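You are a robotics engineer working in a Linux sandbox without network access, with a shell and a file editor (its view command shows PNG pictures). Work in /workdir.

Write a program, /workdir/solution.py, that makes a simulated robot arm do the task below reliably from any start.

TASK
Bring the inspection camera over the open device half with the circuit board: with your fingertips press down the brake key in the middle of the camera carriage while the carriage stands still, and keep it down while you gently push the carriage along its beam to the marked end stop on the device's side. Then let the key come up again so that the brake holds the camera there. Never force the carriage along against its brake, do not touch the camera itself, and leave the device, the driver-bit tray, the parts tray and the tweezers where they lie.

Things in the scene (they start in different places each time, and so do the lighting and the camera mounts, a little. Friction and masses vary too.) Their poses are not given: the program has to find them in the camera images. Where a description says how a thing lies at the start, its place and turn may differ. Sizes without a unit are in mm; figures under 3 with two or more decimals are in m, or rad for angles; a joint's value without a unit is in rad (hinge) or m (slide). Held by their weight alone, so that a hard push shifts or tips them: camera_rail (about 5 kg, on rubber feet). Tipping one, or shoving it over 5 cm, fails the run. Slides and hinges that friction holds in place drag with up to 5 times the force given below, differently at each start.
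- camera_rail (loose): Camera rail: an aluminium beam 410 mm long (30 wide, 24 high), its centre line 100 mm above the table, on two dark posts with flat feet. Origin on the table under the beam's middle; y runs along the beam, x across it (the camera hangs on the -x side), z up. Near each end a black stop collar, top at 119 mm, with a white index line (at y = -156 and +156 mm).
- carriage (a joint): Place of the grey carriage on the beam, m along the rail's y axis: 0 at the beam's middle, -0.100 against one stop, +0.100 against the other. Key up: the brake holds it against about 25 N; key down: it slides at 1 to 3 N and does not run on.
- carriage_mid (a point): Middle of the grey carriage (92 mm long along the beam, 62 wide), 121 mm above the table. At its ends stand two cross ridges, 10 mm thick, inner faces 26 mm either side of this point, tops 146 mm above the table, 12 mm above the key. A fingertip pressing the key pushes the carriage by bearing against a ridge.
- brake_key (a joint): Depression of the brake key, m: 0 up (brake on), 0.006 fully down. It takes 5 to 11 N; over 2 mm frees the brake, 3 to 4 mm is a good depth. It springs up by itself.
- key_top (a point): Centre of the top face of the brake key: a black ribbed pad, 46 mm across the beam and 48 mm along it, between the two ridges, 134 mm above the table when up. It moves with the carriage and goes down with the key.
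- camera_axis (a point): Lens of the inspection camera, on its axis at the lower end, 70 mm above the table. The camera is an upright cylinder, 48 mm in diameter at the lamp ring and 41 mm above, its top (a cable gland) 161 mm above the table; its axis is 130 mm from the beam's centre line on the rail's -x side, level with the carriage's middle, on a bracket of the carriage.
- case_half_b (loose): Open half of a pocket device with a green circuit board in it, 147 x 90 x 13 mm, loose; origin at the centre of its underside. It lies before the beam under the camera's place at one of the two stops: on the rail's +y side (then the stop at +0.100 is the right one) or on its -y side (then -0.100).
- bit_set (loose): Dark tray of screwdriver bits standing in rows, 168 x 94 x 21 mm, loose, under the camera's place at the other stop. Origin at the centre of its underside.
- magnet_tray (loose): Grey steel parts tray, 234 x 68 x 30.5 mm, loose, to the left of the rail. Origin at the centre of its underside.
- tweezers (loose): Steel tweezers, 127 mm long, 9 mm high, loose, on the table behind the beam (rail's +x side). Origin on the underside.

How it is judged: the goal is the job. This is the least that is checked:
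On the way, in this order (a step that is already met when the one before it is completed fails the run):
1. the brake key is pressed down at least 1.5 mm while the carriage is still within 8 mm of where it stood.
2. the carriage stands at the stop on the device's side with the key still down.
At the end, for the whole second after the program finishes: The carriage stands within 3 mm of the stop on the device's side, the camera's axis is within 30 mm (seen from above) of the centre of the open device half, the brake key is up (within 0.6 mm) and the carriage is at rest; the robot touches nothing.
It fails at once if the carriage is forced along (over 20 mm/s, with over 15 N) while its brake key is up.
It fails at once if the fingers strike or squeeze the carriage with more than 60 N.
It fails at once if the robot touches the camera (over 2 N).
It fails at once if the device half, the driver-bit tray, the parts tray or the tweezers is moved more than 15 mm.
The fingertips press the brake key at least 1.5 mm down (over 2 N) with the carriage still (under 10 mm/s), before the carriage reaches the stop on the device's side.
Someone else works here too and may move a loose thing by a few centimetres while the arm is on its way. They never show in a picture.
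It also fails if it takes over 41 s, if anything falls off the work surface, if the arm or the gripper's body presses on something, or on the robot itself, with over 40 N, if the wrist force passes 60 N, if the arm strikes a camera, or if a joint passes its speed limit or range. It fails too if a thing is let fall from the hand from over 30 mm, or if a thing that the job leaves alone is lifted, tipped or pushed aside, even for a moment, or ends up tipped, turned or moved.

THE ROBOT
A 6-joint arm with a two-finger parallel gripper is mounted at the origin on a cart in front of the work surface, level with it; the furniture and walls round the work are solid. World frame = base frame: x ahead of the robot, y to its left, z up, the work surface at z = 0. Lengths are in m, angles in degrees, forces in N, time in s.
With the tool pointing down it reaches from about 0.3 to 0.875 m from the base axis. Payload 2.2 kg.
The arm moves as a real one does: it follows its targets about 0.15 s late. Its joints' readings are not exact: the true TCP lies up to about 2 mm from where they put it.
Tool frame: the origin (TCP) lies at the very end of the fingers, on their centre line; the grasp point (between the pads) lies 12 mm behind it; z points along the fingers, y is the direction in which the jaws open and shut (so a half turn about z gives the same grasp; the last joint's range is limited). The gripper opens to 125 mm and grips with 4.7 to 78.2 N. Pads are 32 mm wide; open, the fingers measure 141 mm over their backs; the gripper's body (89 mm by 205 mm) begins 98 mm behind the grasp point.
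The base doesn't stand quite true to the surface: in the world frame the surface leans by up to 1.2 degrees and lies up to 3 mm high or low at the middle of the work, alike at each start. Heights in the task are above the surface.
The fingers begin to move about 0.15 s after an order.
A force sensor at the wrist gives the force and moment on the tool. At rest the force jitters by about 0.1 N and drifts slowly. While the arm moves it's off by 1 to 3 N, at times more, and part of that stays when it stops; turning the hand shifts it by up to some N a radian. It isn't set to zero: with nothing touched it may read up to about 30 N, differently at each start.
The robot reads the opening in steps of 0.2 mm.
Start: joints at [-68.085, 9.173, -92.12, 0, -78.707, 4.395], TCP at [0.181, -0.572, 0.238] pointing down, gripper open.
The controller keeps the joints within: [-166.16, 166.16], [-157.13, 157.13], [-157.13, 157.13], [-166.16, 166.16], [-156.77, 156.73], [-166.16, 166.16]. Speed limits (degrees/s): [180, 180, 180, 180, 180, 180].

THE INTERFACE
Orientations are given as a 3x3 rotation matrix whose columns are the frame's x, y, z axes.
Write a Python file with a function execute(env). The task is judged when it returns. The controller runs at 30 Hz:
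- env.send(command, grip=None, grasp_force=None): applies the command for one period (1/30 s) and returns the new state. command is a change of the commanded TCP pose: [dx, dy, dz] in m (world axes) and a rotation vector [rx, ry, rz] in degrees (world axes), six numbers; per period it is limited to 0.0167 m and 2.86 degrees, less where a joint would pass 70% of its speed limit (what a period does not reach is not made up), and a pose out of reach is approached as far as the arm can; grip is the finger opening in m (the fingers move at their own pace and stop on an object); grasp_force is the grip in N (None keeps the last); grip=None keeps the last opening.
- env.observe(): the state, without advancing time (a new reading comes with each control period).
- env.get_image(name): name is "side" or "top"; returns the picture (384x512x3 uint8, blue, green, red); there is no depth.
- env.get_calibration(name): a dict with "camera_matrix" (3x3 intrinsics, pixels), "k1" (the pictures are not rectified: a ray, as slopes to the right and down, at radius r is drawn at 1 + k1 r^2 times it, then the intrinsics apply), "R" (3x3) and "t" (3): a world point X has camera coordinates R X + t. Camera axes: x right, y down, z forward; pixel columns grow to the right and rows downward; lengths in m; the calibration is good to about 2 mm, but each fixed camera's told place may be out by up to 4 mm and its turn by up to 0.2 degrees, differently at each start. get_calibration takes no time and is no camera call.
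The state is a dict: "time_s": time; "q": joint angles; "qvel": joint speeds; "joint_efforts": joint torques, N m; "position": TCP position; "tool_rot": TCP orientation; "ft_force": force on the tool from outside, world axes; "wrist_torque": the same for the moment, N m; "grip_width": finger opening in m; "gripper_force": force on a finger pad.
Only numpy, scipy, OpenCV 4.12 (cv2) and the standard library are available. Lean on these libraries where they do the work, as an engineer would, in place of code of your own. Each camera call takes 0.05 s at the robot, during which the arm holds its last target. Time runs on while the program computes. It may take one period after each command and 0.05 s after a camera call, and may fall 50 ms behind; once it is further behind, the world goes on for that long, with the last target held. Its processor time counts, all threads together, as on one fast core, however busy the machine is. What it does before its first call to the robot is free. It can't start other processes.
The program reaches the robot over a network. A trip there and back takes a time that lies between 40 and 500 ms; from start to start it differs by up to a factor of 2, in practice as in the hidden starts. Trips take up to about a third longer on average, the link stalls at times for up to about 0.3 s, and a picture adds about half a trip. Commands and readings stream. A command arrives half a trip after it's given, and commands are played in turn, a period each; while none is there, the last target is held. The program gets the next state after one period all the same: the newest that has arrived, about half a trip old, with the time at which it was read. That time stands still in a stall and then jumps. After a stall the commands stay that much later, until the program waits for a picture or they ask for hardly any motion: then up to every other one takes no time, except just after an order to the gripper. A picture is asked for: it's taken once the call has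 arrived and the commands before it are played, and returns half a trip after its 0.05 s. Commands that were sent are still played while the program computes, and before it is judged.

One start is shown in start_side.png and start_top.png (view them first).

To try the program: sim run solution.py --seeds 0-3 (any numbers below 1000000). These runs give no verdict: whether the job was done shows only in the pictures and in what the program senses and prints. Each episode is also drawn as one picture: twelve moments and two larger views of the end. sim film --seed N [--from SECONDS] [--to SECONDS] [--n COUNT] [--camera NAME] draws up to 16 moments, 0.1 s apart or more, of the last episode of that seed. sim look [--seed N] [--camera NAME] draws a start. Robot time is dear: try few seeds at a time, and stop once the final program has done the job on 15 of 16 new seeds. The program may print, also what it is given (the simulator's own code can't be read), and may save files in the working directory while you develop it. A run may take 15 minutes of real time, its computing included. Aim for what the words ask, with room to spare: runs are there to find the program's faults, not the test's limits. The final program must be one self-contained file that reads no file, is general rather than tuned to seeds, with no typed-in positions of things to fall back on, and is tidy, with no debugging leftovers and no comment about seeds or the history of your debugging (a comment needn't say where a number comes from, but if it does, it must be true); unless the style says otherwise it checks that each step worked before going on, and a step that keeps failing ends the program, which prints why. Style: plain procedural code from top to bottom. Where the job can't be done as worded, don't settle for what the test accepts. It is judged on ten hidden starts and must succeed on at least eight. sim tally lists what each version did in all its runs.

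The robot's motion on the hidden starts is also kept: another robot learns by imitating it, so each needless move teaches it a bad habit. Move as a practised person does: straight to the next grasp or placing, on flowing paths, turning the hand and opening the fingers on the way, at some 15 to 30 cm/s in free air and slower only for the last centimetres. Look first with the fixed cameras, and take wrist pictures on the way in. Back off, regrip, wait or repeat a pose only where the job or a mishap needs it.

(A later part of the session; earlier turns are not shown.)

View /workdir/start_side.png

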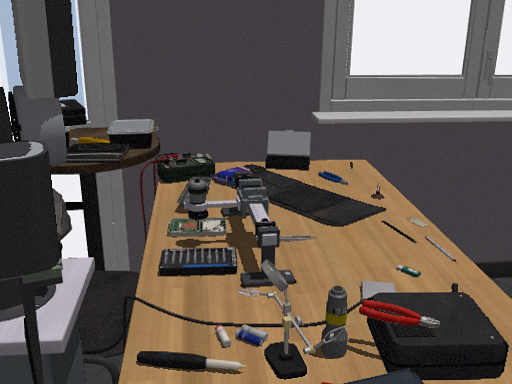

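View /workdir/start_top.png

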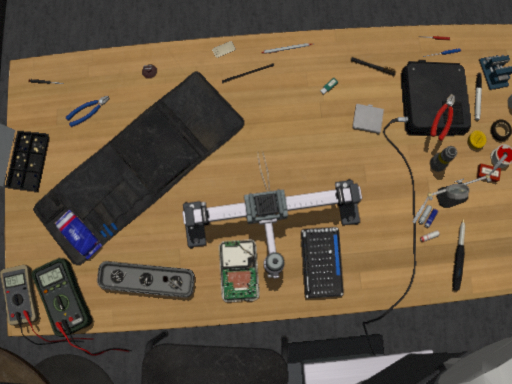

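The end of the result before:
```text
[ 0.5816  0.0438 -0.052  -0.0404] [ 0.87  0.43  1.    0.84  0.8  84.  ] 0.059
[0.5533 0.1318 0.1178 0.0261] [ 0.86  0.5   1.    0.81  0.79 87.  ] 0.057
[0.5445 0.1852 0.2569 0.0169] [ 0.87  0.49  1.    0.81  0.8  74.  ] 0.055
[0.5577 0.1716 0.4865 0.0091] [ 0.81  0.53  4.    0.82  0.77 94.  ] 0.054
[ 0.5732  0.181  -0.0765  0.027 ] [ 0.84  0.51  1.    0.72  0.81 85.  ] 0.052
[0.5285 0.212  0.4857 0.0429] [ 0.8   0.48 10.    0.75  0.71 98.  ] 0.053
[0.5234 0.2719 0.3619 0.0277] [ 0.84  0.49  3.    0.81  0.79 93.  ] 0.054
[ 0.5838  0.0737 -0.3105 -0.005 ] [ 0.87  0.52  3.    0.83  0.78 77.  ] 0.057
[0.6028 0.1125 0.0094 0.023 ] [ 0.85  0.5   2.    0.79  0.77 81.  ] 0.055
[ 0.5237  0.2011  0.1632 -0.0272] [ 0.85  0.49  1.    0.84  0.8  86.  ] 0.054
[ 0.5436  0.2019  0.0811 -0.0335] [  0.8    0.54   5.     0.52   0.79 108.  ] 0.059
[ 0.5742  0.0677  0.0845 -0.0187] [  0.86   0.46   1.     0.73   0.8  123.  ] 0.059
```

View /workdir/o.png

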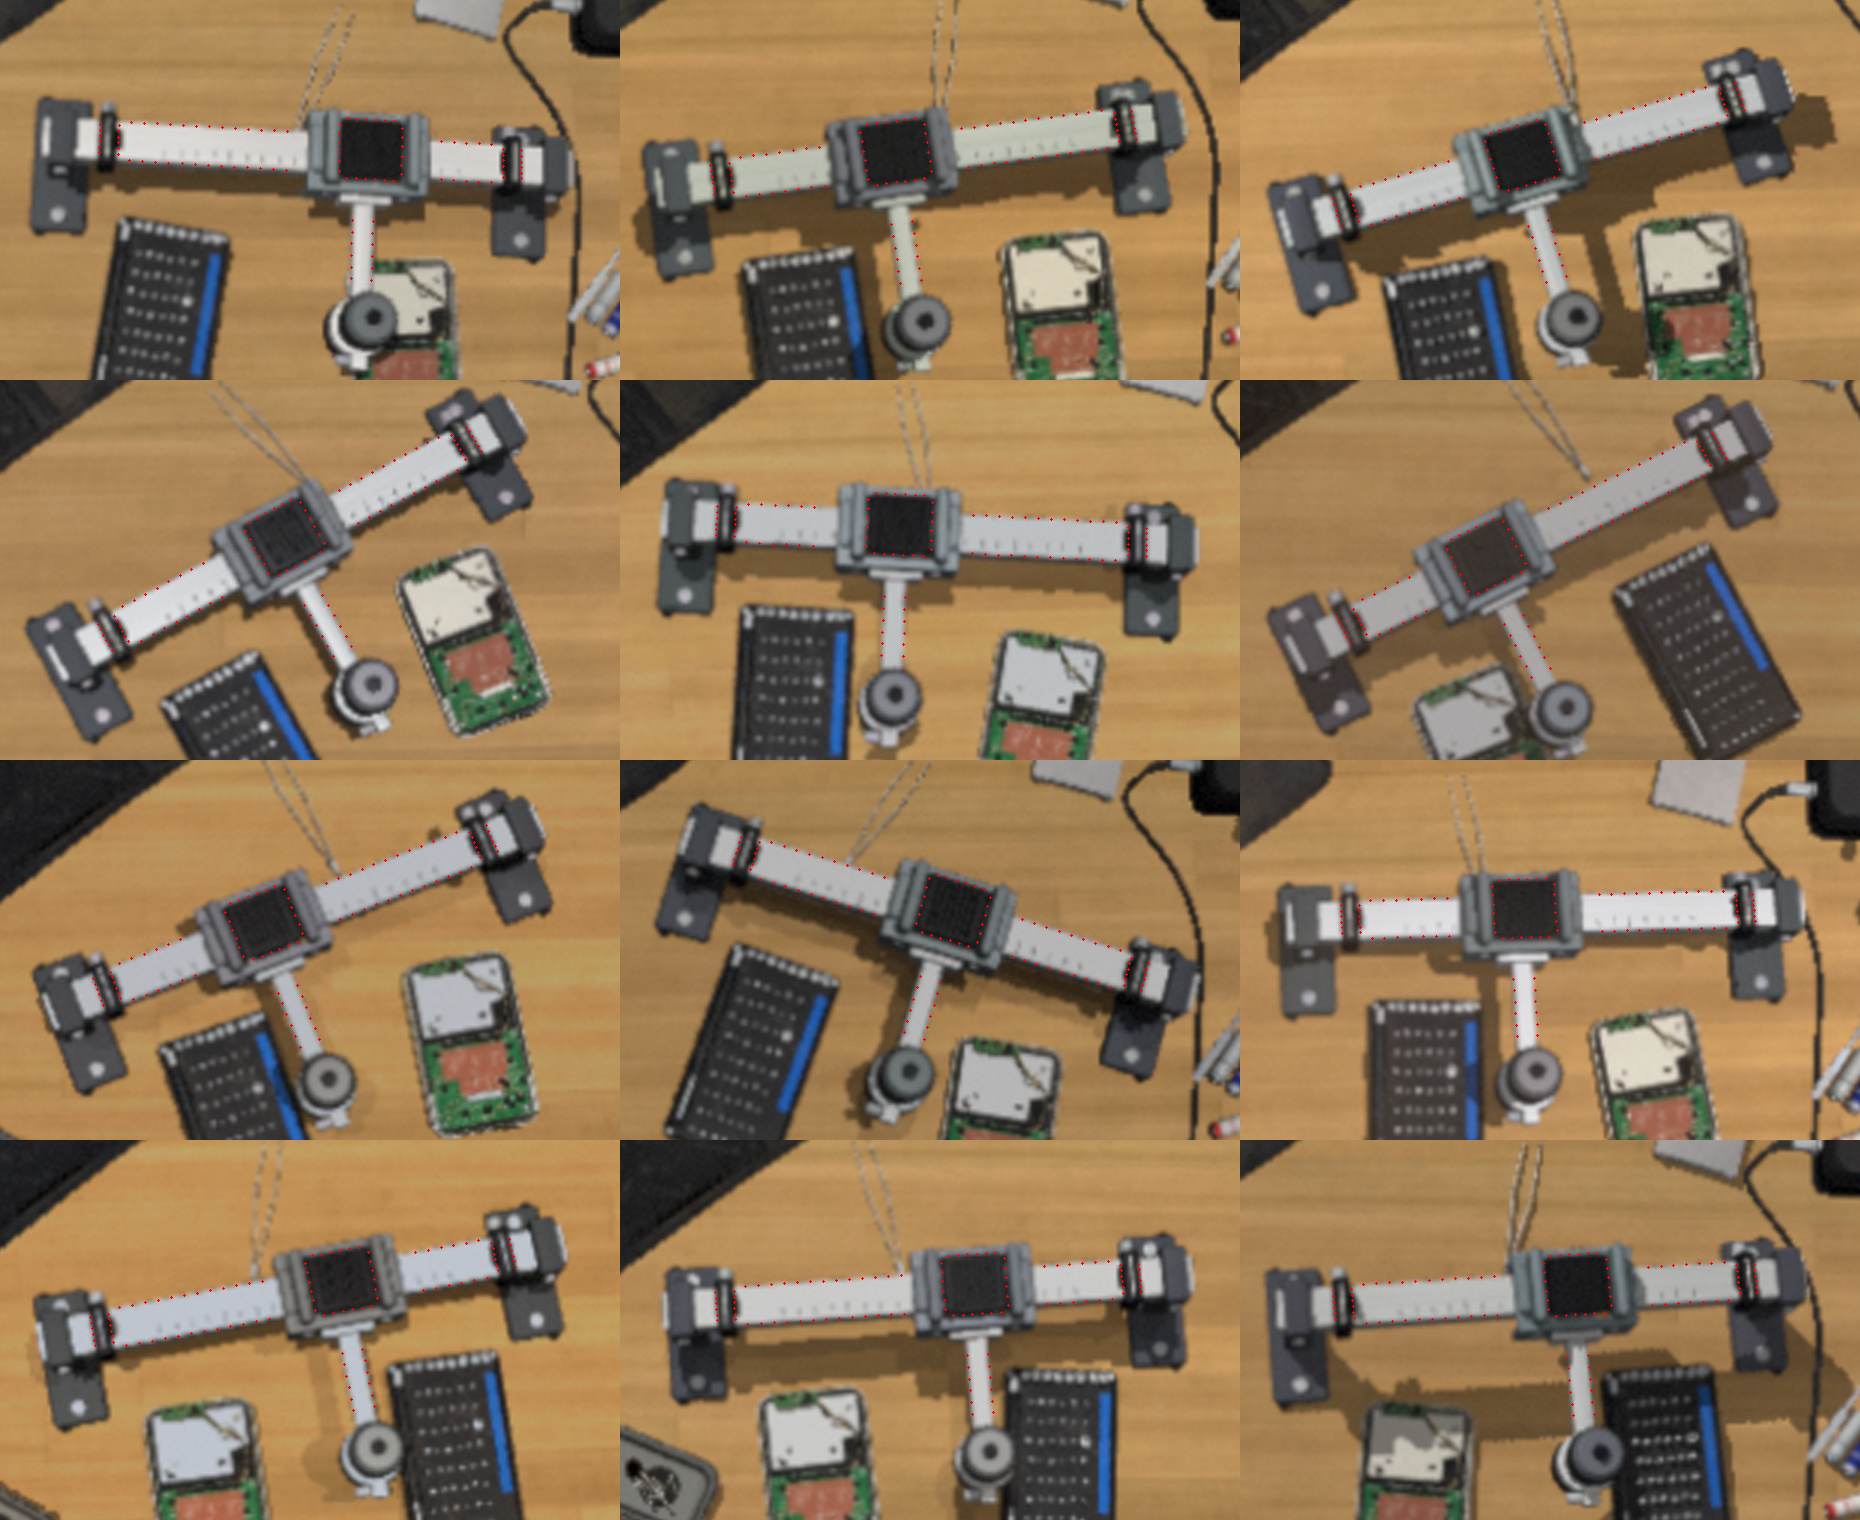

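```bash
cd /workdir; mkdir -p probe; cat > probe_tail.py <<'E'
import pickle,time
from scipy.spatial.transform import Rotation as Rot
def execute(env):
    L=[];I=[]
    cal=env.get_calibration("top"); sc=env.get_calibration("side")
    def pic(tag): I.append((tag,env.get_image("top"),env.get_image("side"),env.observe()))
    pic("start"); v,q=find(I[0][1],cal); print(v,q)
    s=env.observe(); cmd=s["position"].copy(); R0=s["tool_rot"]
    u=np.array([-np.sin(v[2]),np.cos(v[2]),0]); z=np.array([0,0,-1.])
    R1=np.c_[np.cross(-u,z),-u,z]; rv=Rot.from_matrix(R1@R0.T).as_rotvec(degrees=True)
    def step(d,r=np.zeros(3),tag=""):
        s=env.send(np.r_[d,r],grip=0.,grasp_force=30); cmd[:]+=d; L.append((tag,cmd.copy(),s)); return s
    def move(p,T,r=np.zeros(3),tag=""):
        t=np.linspace(0,1,int(T*30)+1); w=np.diff(t**3*(10-15*t+6*t*t)); d=p-cmd
        for k in w: step(d*k,r*k,tag)
    def wait(n,tag="wait"):
        for _ in range(n): s=step(np.zeros(3),tag=tag)
        return s
    key=np.r_[v[:2],KEY_TOP]
    move(key+[0,0,.1],4,rv,"go"); wait(8); pic("high")
    move(key+[0,0,.04],.8,tag="down"); wait(8); pic("hover")
    move(key+[0,0,.010],.6,tag="down"); s=wait(10); f0=s["ft_force"]
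    for _ in range(200):
        s=step(np.array([0,0,-.004/30]),tag="press")
        if (s["ft_force"]-f0)[2]>18: break
    wait(10); pic("bottom")
    move(cmd+[0,0,.002],.5,tag="ease"); s=wait(10)
    sg=-np.sign(v[3])
    for _ in range(400):
        s=step(u*sg*.02/30,tag="slide")
        if -(s["ft_force"]-f0)@u*sg>22 or (s["ft_force"]-f0)[2]>30: break
    wait(10); pic("stop")
    move(cmd-u*sg*.003,.5,tag="back"); move(cmd+[0,0,.1],1.5,tag="up"); wait(8); pic("end")
    pickle.dump(dict(L=L,I=I,v=v,cal=cal,sc=sc,u=u*sg,f0=f0),open("/workdir/probe/%d.pkl"%time.time_ns(),"wb"))
E
sed '/^if __name__/,$d' vis.py > probe.py; cat probe_tail.py >> probe.py; sim run probe.py --seeds 1,7 || sim run probe.py --seeds 1-1; python3 -c "import matplotlib"
```

```text
seed 1: ran (24.14 s, 0.06 s of it while the program computed)
  peaks (forces smoothed over 0.04 s; joint_speed as a share of its limit): {'wrist_N': 40.51, 'joint_speed': 0.28}
  printed:
    [0.55333908 0.13181163 0.11776226 0.02610885] (np.float32(0.8579269), np.float32(0.50116384), np.int64(1), np.float32(0.8124833), np.float64(0.7863063216209412), 87)
seed 7: ran (23.63 s, 0.06 s of it while the program computed)
  peaks (forces smoothed over 0.04 s; joint_speed as a share of its limit): {'wrist_N': 36.07, 'joint_speed': 0.25}
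  printed:
    [ 0.58379713  0.07373678 -0.3104645  -0.00500501] (np.float32(0.8689502), np.float32(0.5248529), np.int64(3), np.float32(0.8306198), np.float64(0.7788152694702148), 77)
seed 1 drawn, picture: /workdir/pics/film_14_1.png
seed 7 drawn, picture: /workdir/pics/film_14_7.png
2 run
Traceback (most recent call last):
  File "<string>", line 1, in <module>
    import matplotlib
ModuleNotFoundError: No module named 'matplotlib'
```

```bash
cd /workdir; cat > show.py <<'E'
import pickle,glob,numpy as np,cv2
rows=[]
for f in sorted(glob.glob("probe/*.pkl")):
    d=pickle.load(open(f,'rb')); u=d["u"]; w=np.cross(u,[0,0,1]); key=np.r_[d["v"][:2],.134]; B=np.array([u,w,[0,0,1]])
    print(f)
    L=d["L"]
    for i,(t,c,s) in enumerate(L):
        near=any(L[j][0]!=t for j in range(i,min(i+14,len(L))))
        if t in("press","slide","ease","wait","back") and (i%8==0 or (near and t in("press","slide") and i%2==0)) or i%20==0:
            print(t,round(s["time_s"],2),(B@(c-key)*1e3).round(1),(B@(s["position"]-key)*1e3).round(1),(B@(s["ft_force"]-d["f0"])).round(1),round(s["grip_width"],4))
    I=d["I"]
    rows.append(np.hstack([cv2.resize(I[k][1][120:384,150:450],None,fx=1.6,fy=1.6) for k in(1,2,4,5)]))
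    rows.append(np.hstack([cv2.resize(I[k][2][90:288,150:375],(480,422)) for k in(1,2,4,5)]))
cv2.imwrite("o.png",np.vstack(rows))
E
python3 show.py
```

View /workdir/o.png

View /workdir/pics/film_14_1.png

```text
probe/1799225527132519114.pkl
go 0.37 [654.9 452.  104.3] [655.  452.  104.4] [ 5.7  1.9 -0.2] 0.1251
go 1.03 [628.4 433.7 104.2] [645.1 445.7 104.7] [6.3 2.8 0.6] 0.0077
go 1.7 [509.3 351.5 103.4] [560.4 386.9 104.6] [ 6.2  3.1 -0.6] 0.0004
go 2.37 [317.2 218.9 102.1] [388.5 266.2 104.4] [ 3.1 -0.8  0.8] 0.0004
go 3.03 [129.5  89.4 100.9] [188.9 132.  102.1] [ 2.4 -0.9 -0.4] 0.0004
go 3.69 [ 20.2  14.  100.1] [ 48.1  35.7 100.5] [ 0.2  0.7 -1.2] 0.0004
wait 4.37 [  0.   0. 100.] [  1.7   1.4 100.1] [-0.  -0.3  0.5] 0.0004
down 5.37 [ 0.   0.  65.3] [ 0.1 -0.8 94.3] [ 0.2 -0.   0.9] 0.0004
wait 5.78 [-0.  0. 40.] [ 0.6  1.7 45.7] [-0.6  0.1 -1.1] 0.0004
down 6.37 [-0.  0. 40.] [ 0.4  0.6 40.4] [-0.1  0.2 -0.3] 0.0004
wait 7.03 [-0.  0. 10.] [ 0.6  1.8 12.2] [-0.   0.2 -0.7] 0.0004
wait 7.17 [-0.  0. 10.] [ 0.4  0.9 10.5] [-0.3  0.1 -0.3] 0.0004
press 7.43 [-0.   0.   9.3] [ 0.3  0.4 10.6] [-0.1 -0.2  0.3] 0.0004
press 7.7 [-0.   0.   8.3] [0.4 0.8 9.4] [ 0.1 -0.  -0. ] 0.0004
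press 7.97 [-0.   0.   7.2] [0.4 0.8 8.2] [-0.  -0.3  0.1] 0.0004
press 8.23 [-0.   0.   6.1] [0.4 0.8 7.2] [-0.3 -0.2 -0.2] 0.0004
press 8.37 [-0.   0.   5.6] [0.4 0.8 6.6] [-0.1  0.1  0.2] 0.0004
press 8.5 [-0.   0.   5.1] [0.4 0.8 6.1] [-0.1 -0.3  0. ] 0.0004
press 8.76 [-0.  0.  4.] [0.4 0.8 5.2] [-0.1  0.1  0.8] 0.0004
press 9.03 [-0.   0.   2.9] [0.4 0.8 4.3] [0.1 0.7 2.8] 0.0004
press 9.3 [-0.   0.   1.9] [0.4 0.7 3.4] [-0.3  1.4  5.5] 0.0004
press 9.56 [-0.   0.   0.8] [0.4 0.7 2.7] [-0.3  1.8  7.4] 0.0004
press 9.7 [-0.   0.   0.3] [0.4 0.7 2.4] [-0.2  2.3  8.4] 0.0004
press 9.83 [-0.   0.  -0.3] [0.5 0.7 2. ] [-0.3  2.5  9.2] 0.0004
press 10.1 [-0.   0.  -1.3] [0.4 0.7 1.3] [-0.3  3.  10.3] 0.0004
press 10.37 [-0.   0.  -2.4] [0.5 0.7 0.3] [-0.1  3.1 10.5] 0.0004
press 10.63 [-0.   0.  -3.5] [ 0.5  0.6 -0.8] [-0.1  2.9 10.3] 0.0004
press 10.7 [-0.   0.  -3.7] [ 0.5  0.7 -0.9] [-0.1  3.3 11.3] 0.0004
press 10.77 [-0.  0. -4.] [ 0.5  0.7 -1. ] [-0.1  3.6 12.8] 0.0004
press 10.83 [-0.   0.  -4.3] [ 0.5  0.6 -1. ] [-0.2  4.  13.8] 0.0004
press 10.9 [-0.   0.  -4.5] [ 0.5  0.6 -1. ] [-0.3  4.2 15.2] 0.0004
press 10.97 [-0.   0.  -4.8] [ 0.5  0.6 -1. ] [-0.4  4.6 16.2] 0.0004
press 11.03 [-0.   0.  -5.1] [ 0.5  0.6 -1. ] [-0.4  4.9 17.3] 0.0004
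press 11.1 [-0.   0.  -5.3] [ 0.5  0.6 -1.1] [-0.4  5.3 18.5] 0.0004
wait 11.17 [-0.   0.  -5.3] [ 0.5  0.6 -1. ] [-0.3  5.5 19.5] 0.0004
wait 11.43 [-0.   0.  -5.3] [ 0.5  0.5 -1.1] [-0.6  6.1 21.4] 0.0004
ease 12.02 [-0.   0.  -4.2] [ 0.5  0.6 -1.1] [-0.5  6.4 21.6] 0.0004
wait 12.29 [-0.   0.  -3.3] [ 0.5  0.5 -1.1] [-0.5  6.2 21.7] 0.0004
wait 12.56 [-0.   0.  -3.3] [ 0.5  0.6 -1.1] [-0.5  5.8 21.1] 0.0004
slide 12.69 [ 2.   0.  -3.3] [ 0.5  0.6 -1.1] [-0.7  5.9 21.4] 0.0004
slide 12.82 [ 4.7  0.  -3.3] [ 0.5  0.6 -1.1] [-0.7  5.7 20.1] 0.0004
slide 13.09 [10.   0.  -3.3] [ 2.9  0.6 -1. ] [-4.6  6.  18.3] 0.0004
slide 13.36 [15.3  0.  -3.3] [ 8.2  0.6 -0.9] [-4.2  6.  18.7] 0.0004
slide 13.62 [20.7  0.  -3.3] [13.5  0.5 -0.8] [-4.1  6.  19.1] 0.0004
slide 13.89 [26.   0.  -3.3] [18.9  0.6 -0.8] [-3.8  6.3 19.1] 0.0004
slide 14.02 [28.7  0.  -3.3] [21.4  0.6 -0.7] [-3.8  6.4 19.2] 0.0004
slide 14.16 [31.3  0.  -3.3] [24.3  0.5 -0.6] [-4.4  6.3 20.2] 0.0004
slide 14.43 [36.7  0.  -3.3] [29.7  0.6 -0.6] [-4.1  6.5 20. ] 0.0004
slide 14.68 [42.   0.  -3.3] [34.8  0.6 -0.5] [-4.2  6.7 20.5] 0.0004
slide 14.96 [47.3  0.  -3.3] [40.4  0.6 -0.4] [-3.9  7.2 20.7] 0.0004
slide 15.22 [52.7  0.  -3.3] [45.8  0.6 -0.3] [-4.1  7.1 21. ] 0.0004
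slide 15.36 [55.3  0.  -3.3] [48.4  0.6 -0.3] [-3.9  7.  21.5] 0.0004
slide 15.49 [58.   0.  -3.3] [51.1  0.5 -0.3] [-4.   7.3 21.9] 0.0004
slide 15.76 [63.3  0.  -3.3] [56.1  0.5 -0.2] [-4.6  7.5 21.9] 0.0004
slide 16.02 [68.7  0.  -3.3] [61.   0.6 -0.1] [-4.3  7.9 22.8] 0.0004
slide 16.29 [74.   0.  -3.3] [66.4  0.6 -0.1] [-4.5  7.7 23.4] 0.0004
slide 16.56 [79.3  0.  -3.3] [71.8  0.5  0. ] [-4.2  8.  23.3] 0.0004
slide 16.69 [82.   0.  -3.3] [74.5  0.6  0. ] [-4.   7.7 24.4] 0.0004
slide 16.82 [84.7  0.  -3.3] [77.   0.5  0.1] [-4.5  8.1 24.2] 0.0004
slide 17.09 [90.   0.  -3.3] [82.5  0.6  0.2] [-4.2  7.7 24.7] 0.0004
slide 17.36 [95.3  0.  -3.3] [87.9  0.6  0.3] [-3.8  7.2 24.5] 0.0004
slide 17.62 [100.7   0.   -3.3] [93.3  0.6  0.3] [-4.4  7.1 25.3] 0.0004
slide 17.89 [106.    0.   -3.3] [98.6  0.6  0.4] [-4.6  6.3 25.7] 0.0004
slide 18.02 [108.7   0.   -3.3] [101.3   0.6   0.5] [-4.4  6.8 25.5] 0.0004
slide 18.16 [111.3   0.   -3.3] [104.    0.6   0.5] [-4.1  7.  26. ] 0.0004
slide 18.43 [116.7   0.   -3.3] [109.4   0.6   0.6] [-4.3  7.5 26.7] 0.0004
slide 18.69 [122.    0.   -3.3] [114.8   0.6   0.7] [-3.9  7.1 26.9] 0.0004
slide 18.95 [127.3   0.   -3.3] [120.    0.6   0.8] [-4.2  7.3 27. ] 0.0004
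slide 19.16 [131.3   0.   -3.3] [124.2   0.6   0.8] [-3.8  8.1 27.3] 0.0004
slide 19.23 [132.7   0.   -3.3] [125.5   0.6   0.8] [-4.   7.5 27.7] 0.0004
slide 19.29 [134.    0.   -3.3] [126.8   0.6   0.8] [-3.5  7.4 27.8] 0.0004
slide 19.36 [135.3   0.   -3.3] [126.9   0.6   0.8] [-8.5  7.7 28.1] 0.0004
slide 19.43 [136.7   0.   -3.3] [127.    0.6   0.8] [-10.9   7.6  29.1] 0.0004
slide 19.48 [138.    0.   -3.3] [127.1   0.6   0.8] [-12.4   8.   29.3] 0.0004
slide 19.56 [139.3   0.   -3.3] [127.1   0.6   0.8] [-15.1   8.1  30. ] 0.0004
wait 19.76 [139.3   0.   -3.3] [127.4   0.6   0.8] [-21.6   8.4  31.9] 0.0004
back 20.35 [139.    0.   -3.3] [127.4   0.6   0.8] [-22.9   8.5  32.1] 0.0004
back 20.61 [136.5   0.   -3.3] [127.4   0.6   0.8] [-22.9   8.7  31.9] 0.0004
up 21.02 [136.3   0.    2.5] [127.3   0.6   0.8] [-19.2   8.3  31.1] 0.0004
up 21.68 [136.3   0.   72.3] [136.3   0.6  46. ] [ 0.3 -1.   0.7] 0.0004
wait 22.35 [136.3   0.   96.7] [136.7   0.9  95.8] [0.1 0.  0.3] 0.0004
wait 22.48 [136.3   0.   96.7] [136.6   1.1  96.2] [-0.2 -0.2 -0.1] 0.0004
probe/1799225529278545286.pkl
go 0.32 [-737.5 -186.   104.3] [-737.5 -186.   104.4] [-0.4  2.4 -0. ] 0.1251
go 0.98 [-707.6 -178.5  104.2] [-725.6 -183.3  104.7] [-1.   2.4 -0.3] 0.0045
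go 1.64 [-573.5 -144.6  103.4] [-650.5 -164.6  103.7] [-1.5  0.3 -0.2] 0.0004
go 2.32 [-357.2  -90.1  102.1] [-465.3 -115.9  104. ] [ 1.   0.2 -0.8] 0.0004
go 2.98 [-145.8  -36.8  100.9] [-239.6  -61.6  101.8] [-0.6  0.3  1.4] 0.0004
go 3.65 [-22.8  -5.7 100.1] [-68.  -19.2 100. ] [ 1.   0.2 -1.1] 0.0004
wait 4.32 [  0.   0. 100.] [ -3.7  -1.2 100.1] [-0.1  0.   0.1] 0.0004
down 5.26 [ 0.   0.  65.3] [-0.   0.7 91. ] [0.4 0.8 1.5] 0.0004
wait 5.66 [ 0.  0. 40.] [-1.1 -1.3 44.2] [ 0.1  0.2 -1.7] 0.0004
down 6.18 [ 0.  0. 40.] [-0.6 -0.4 40.5] [ 0.3  0.1 -0.1] 0.0004
wait 6.85 [ 0.  0. 10.] [-1.2 -1.4 11.2] [-0.3  0.4 -0.8] 0.0004
wait 6.98 [ 0.  0. 10.] [-0.7 -0.5 10.6] [0.1 0.2 0.4] 0.0004
press 7.25 [0.  0.  9.3] [-0.5 -0.2 10.5] [0.1 0.3 0.2] 0.0004
press 7.52 [0.  0.  8.3] [-0.7 -0.5  9.3] [0.4 0.1 0.1] 0.0004
press 7.78 [0.  0.  7.2] [-0.7 -0.6  8.1] [ 0.3  0.4 -0.2] 0.0004
press 8.04 [0.  0.  6.1] [-0.7 -0.5  7.1] [0.2 0.3 0.1] 0.0004
press 8.18 [0.  0.  5.6] [-0.7 -0.5  6.5] [ 0.1  0.1 -0.3] 0.0004
press 8.32 [0.  0.  5.1] [-0.7 -0.5  6.2] [-0.  -0.3  0.7] 0.0004
press 8.58 [0. 0. 4.] [-0.7 -0.5  5.3] [-0.  -0.5  3.3] 0.0004
press 8.84 [0.  0.  2.9] [-0.7 -0.4  4.4] [-0.5 -1.2  5.3] 0.0004
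press 9.12 [0.  0.  1.9] [-0.7 -0.4  3.7] [-0.5 -1.7  7.1] 0.0004
press 9.38 [0.  0.  0.8] [-0.7 -0.4  3. ] [-0.6 -2.5  8.9] 0.0004
press 9.52 [0.  0.  0.3] [-0.7 -0.3  2.7] [-0.8 -2.7  9.8] 0.0004
press 9.65 [ 0.   0.  -0.3] [-0.7 -0.3  2.4] [-0.8 -3.  10.5] 0.0004
press 9.92 [ 0.   0.  -1.3] [-0.8 -0.3  1.3] [-0.9 -2.7 10.5] 0.0004
press 10.18 [ 0.   0.  -2.4] [-0.7 -0.3  0.3] [-0.9 -3.  10.5] 0.0004
press 10.32 [ 0.   0.  -2.9] [-0.7 -0.3  0.1] [-1.  -3.4 12.2] 0.0004
press 10.38 [ 0.   0.  -3.2] [-0.8 -0.3  0. ] [-1.2 -3.7 13.6] 0.0004
press 10.45 [ 0.   0.  -3.5] [-0.8 -0.3  0. ] [-1.2 -4.  14.8] 0.0004
press 10.52 [ 0.   0.  -3.7] [-0.8 -0.3  0. ] [-1.2 -4.2 15.8] 0.0004
press 10.57 [ 0.  0. -4.] [-0.8 -0.3 -0. ] [-1.4 -4.7 16.6] 0.0004
press 10.65 [ 0.   0.  -4.3] [-0.8 -0.2 -0. ] [-1.4 -5.  17.9] 0.0004
wait 10.72 [ 0.   0.  -4.4] [-0.8 -0.2 -0. ] [-1.5 -5.3 19. ] 0.0004
wait 10.85 [ 0.   0.  -4.4] [-0.8 -0.2 -0.1] [-1.4 -5.9 20.6] 0.0004
wait 10.98 [ 0.   0.  -4.4] [-0.8 -0.2 -0.1] [-1.6 -6.  21.1] 0.0004
ease 11.37 [ 0.   0.  -3.5] [-0.8 -0.2 -0.1] [-1.7 -6.  21. ] 0.0004
ease 11.77 [ 0.   0.  -2.4] [-0.7 -0.2 -0.1] [-1.9 -5.8 20.9] 0.0004
wait 12.03 [ 0.   0.  -2.4] [-0.8 -0.2 -0.1] [-1.7 -6.1 21. ] 0.0004
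slide 12.3 [ 4.   0.  -2.4] [-0.7 -0.2 -0. ] [-2.6 -4.8 20.4] 0.0004
slide 12.43 [ 6.7  0.  -2.4] [ 0.6 -0.2 -0. ] [-3.8 -4.7 18.5] 0.0004
slide 12.57 [ 9.3  0.  -2.4] [ 3.2 -0.3 -0.1] [-3.6 -4.2 18.3] 0.0004
slide 12.82 [14.7  0.  -2.4] [ 8.3 -0.2 -0.1] [-3.2 -4.2 18.3] 0.0004
slide 13.1 [20.   0.  -2.4] [13.8 -0.2 -0.2] [-3.5 -4.  18.1] 0.0004
slide 13.37 [25.3  0.  -2.4] [19.2 -0.2 -0.3] [-4.  -3.6 17.8] 0.0004
slide 13.63 [30.7  0.  -2.4] [24.5 -0.2 -0.4] [-3.7 -3.8 17.5] 0.0004
slide 13.77 [33.3  0.  -2.4] [27.2 -0.2 -0.4] [-3.8 -3.5 17.3] 0.0004
slide 13.9 [36.   0.  -2.4] [29.8 -0.2 -0.4] [-3.6 -3.9 16.7] 0.0004
slide 14.17 [41.3  0.  -2.4] [35.2 -0.2 -0.5] [-3.8 -3.5 17.2] 0.0004
slide 14.43 [46.7  0.  -2.4] [40.5 -0.1 -0.6] [-3.6 -3.6 16.5] 0.0004
slide 14.7 [52.   0.  -2.4] [45.8 -0.1 -0.6] [-3.5 -3.6 16.6] 0.0004
slide 14.97 [57.3  0.  -2.4] [51.1 -0.1 -0.7] [-3.7 -3.1 16.6] 0.0004
slide 15.1 [60.   0.  -2.4] [53.8 -0.1 -0.7] [-3.3 -3.1 16.6] 0.0004
slide 15.22 [62.7  0.  -2.4] [56.1 -0.1 -0.8] [-3.4 -2.7 16. ] 0.0004
slide 15.5 [68.   0.  -2.4] [60.7 -0.1 -0.8] [-3.5 -3.1 15.8] 0.0004
slide 15.77 [73.3  0.  -2.4] [66.  -0.1 -0.9] [-3.6 -2.6 15.8] 0.0004
slide 16.03 [78.7  0.  -2.4] [71.3 -0.1 -1. ] [-3.4 -3.3 16. ] 0.0004
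slide 16.3 [84.   0.  -2.4] [76.6 -0.  -1. ] [-3.5 -2.9 15.2] 0.0004
slide 16.43 [86.7  0.  -2.4] [79.3 -0.1 -1.1] [-3.7 -2.7 15.2] 0.0004
slide 16.57 [89.3  0.  -2.4] [81.9 -0.1 -1.1] [-3.3 -2.6 15.2] 0.0004
slide 16.83 [94.7  0.  -2.4] [87.2 -0.  -1.2] [-3.2 -2.4 14.8] 0.0004
slide 17.1 [100.    0.   -2.4] [92.5 -0.  -1.3] [-3.3 -2.3 14.5] 0.0004
slide 17.37 [105.3   0.   -2.4] [97.9 -0.  -1.3] [-3.6 -2.2 14.9] 0.0004
slide 17.63 [110.7   0.   -2.4] [103.2  -0.   -1.4] [-3.7 -2.2 14.2] 0.0004
slide 17.77 [113.3   0.   -2.4] [104.5  -0.   -1.4] [-6.2 -1.9 14.7] 0.0004
slide 17.89 [116.    0.   -2.4] [104.6  -0.   -1.5] [-9.8 -1.8 15.9] 0.0004
slide 18.17 [121.3   0.   -2.4] [108.6   0.4  -1.5] [-11.   -1.2  15.8] 0.0004
slide 18.43 [126.7   0.   -2.4] [114.2   0.8  -1.6] [-10.9  -0.8  15.8] 0.0004
slide 18.7 [132.    0.   -2.4] [119.7   0.9  -1.7] [-10.3  -0.6  14.5] 0.0004
slide 18.83 [134.7   0.   -2.4] [122.4   1.   -1.8] [-9.9  0.4 15.1] 0.0004
slide 18.89 [136.    0.   -2.4] [122.8   1.   -1.8] [-12.8   0.2  15.3] 0.0004
slide 18.96 [137.3   0.   -2.4] [122.8   1.   -1.8] [-14.8   0.1  15.7] 0.0004
slide 19.03 [138.7   0.   -2.4] [122.8   1.   -1.8] [-17.    0.1  16.4] 0.0004
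slide 19.1 [140.    0.   -2.4] [122.8   0.9  -1.8] [-19.4   0.7  17.1] 0.0004
slide 19.17 [141.3   0.   -2.4] [122.8   1.   -1.8] [-21.2   0.3  17.6] 0.0004
wait 19.23 [142.    0.   -2.4] [122.7   0.9  -1.8] [-23.3  -0.1  18.6] 0.0004
wait 19.5 [142.    0.   -2.4] [122.8   0.9  -1.7] [-29.   -0.4  20.6] 0.0004
back 20.02 [140.7   0.   -2.4] [122.7   0.9  -1.8] [-29.1  -0.5  20.7] 0.0004
back 20.28 [139.    0.   -2.4] [122.8   0.9  -1.7] [-28.3   0.9  18.8] 0.0004
up 20.68 [139.    0.    9.8] [122.8   0.8  -1.6] [-25.8   3.5   9.6] 0.0004
up 21.35 [139.    0.   82.7] [138.2  -0.8  60.9] [1.2 0.  0. ] 0.0004
wait 21.88 [139.    0.   97.6] [138.3  -0.6  96.7] [0.2 0.4 0. ] 0.0004
wait 22.02 [139.    0.   97.6] [138.3  -0.8  97.1] [ 0.3  0.1 -0.1] 0.0004
```

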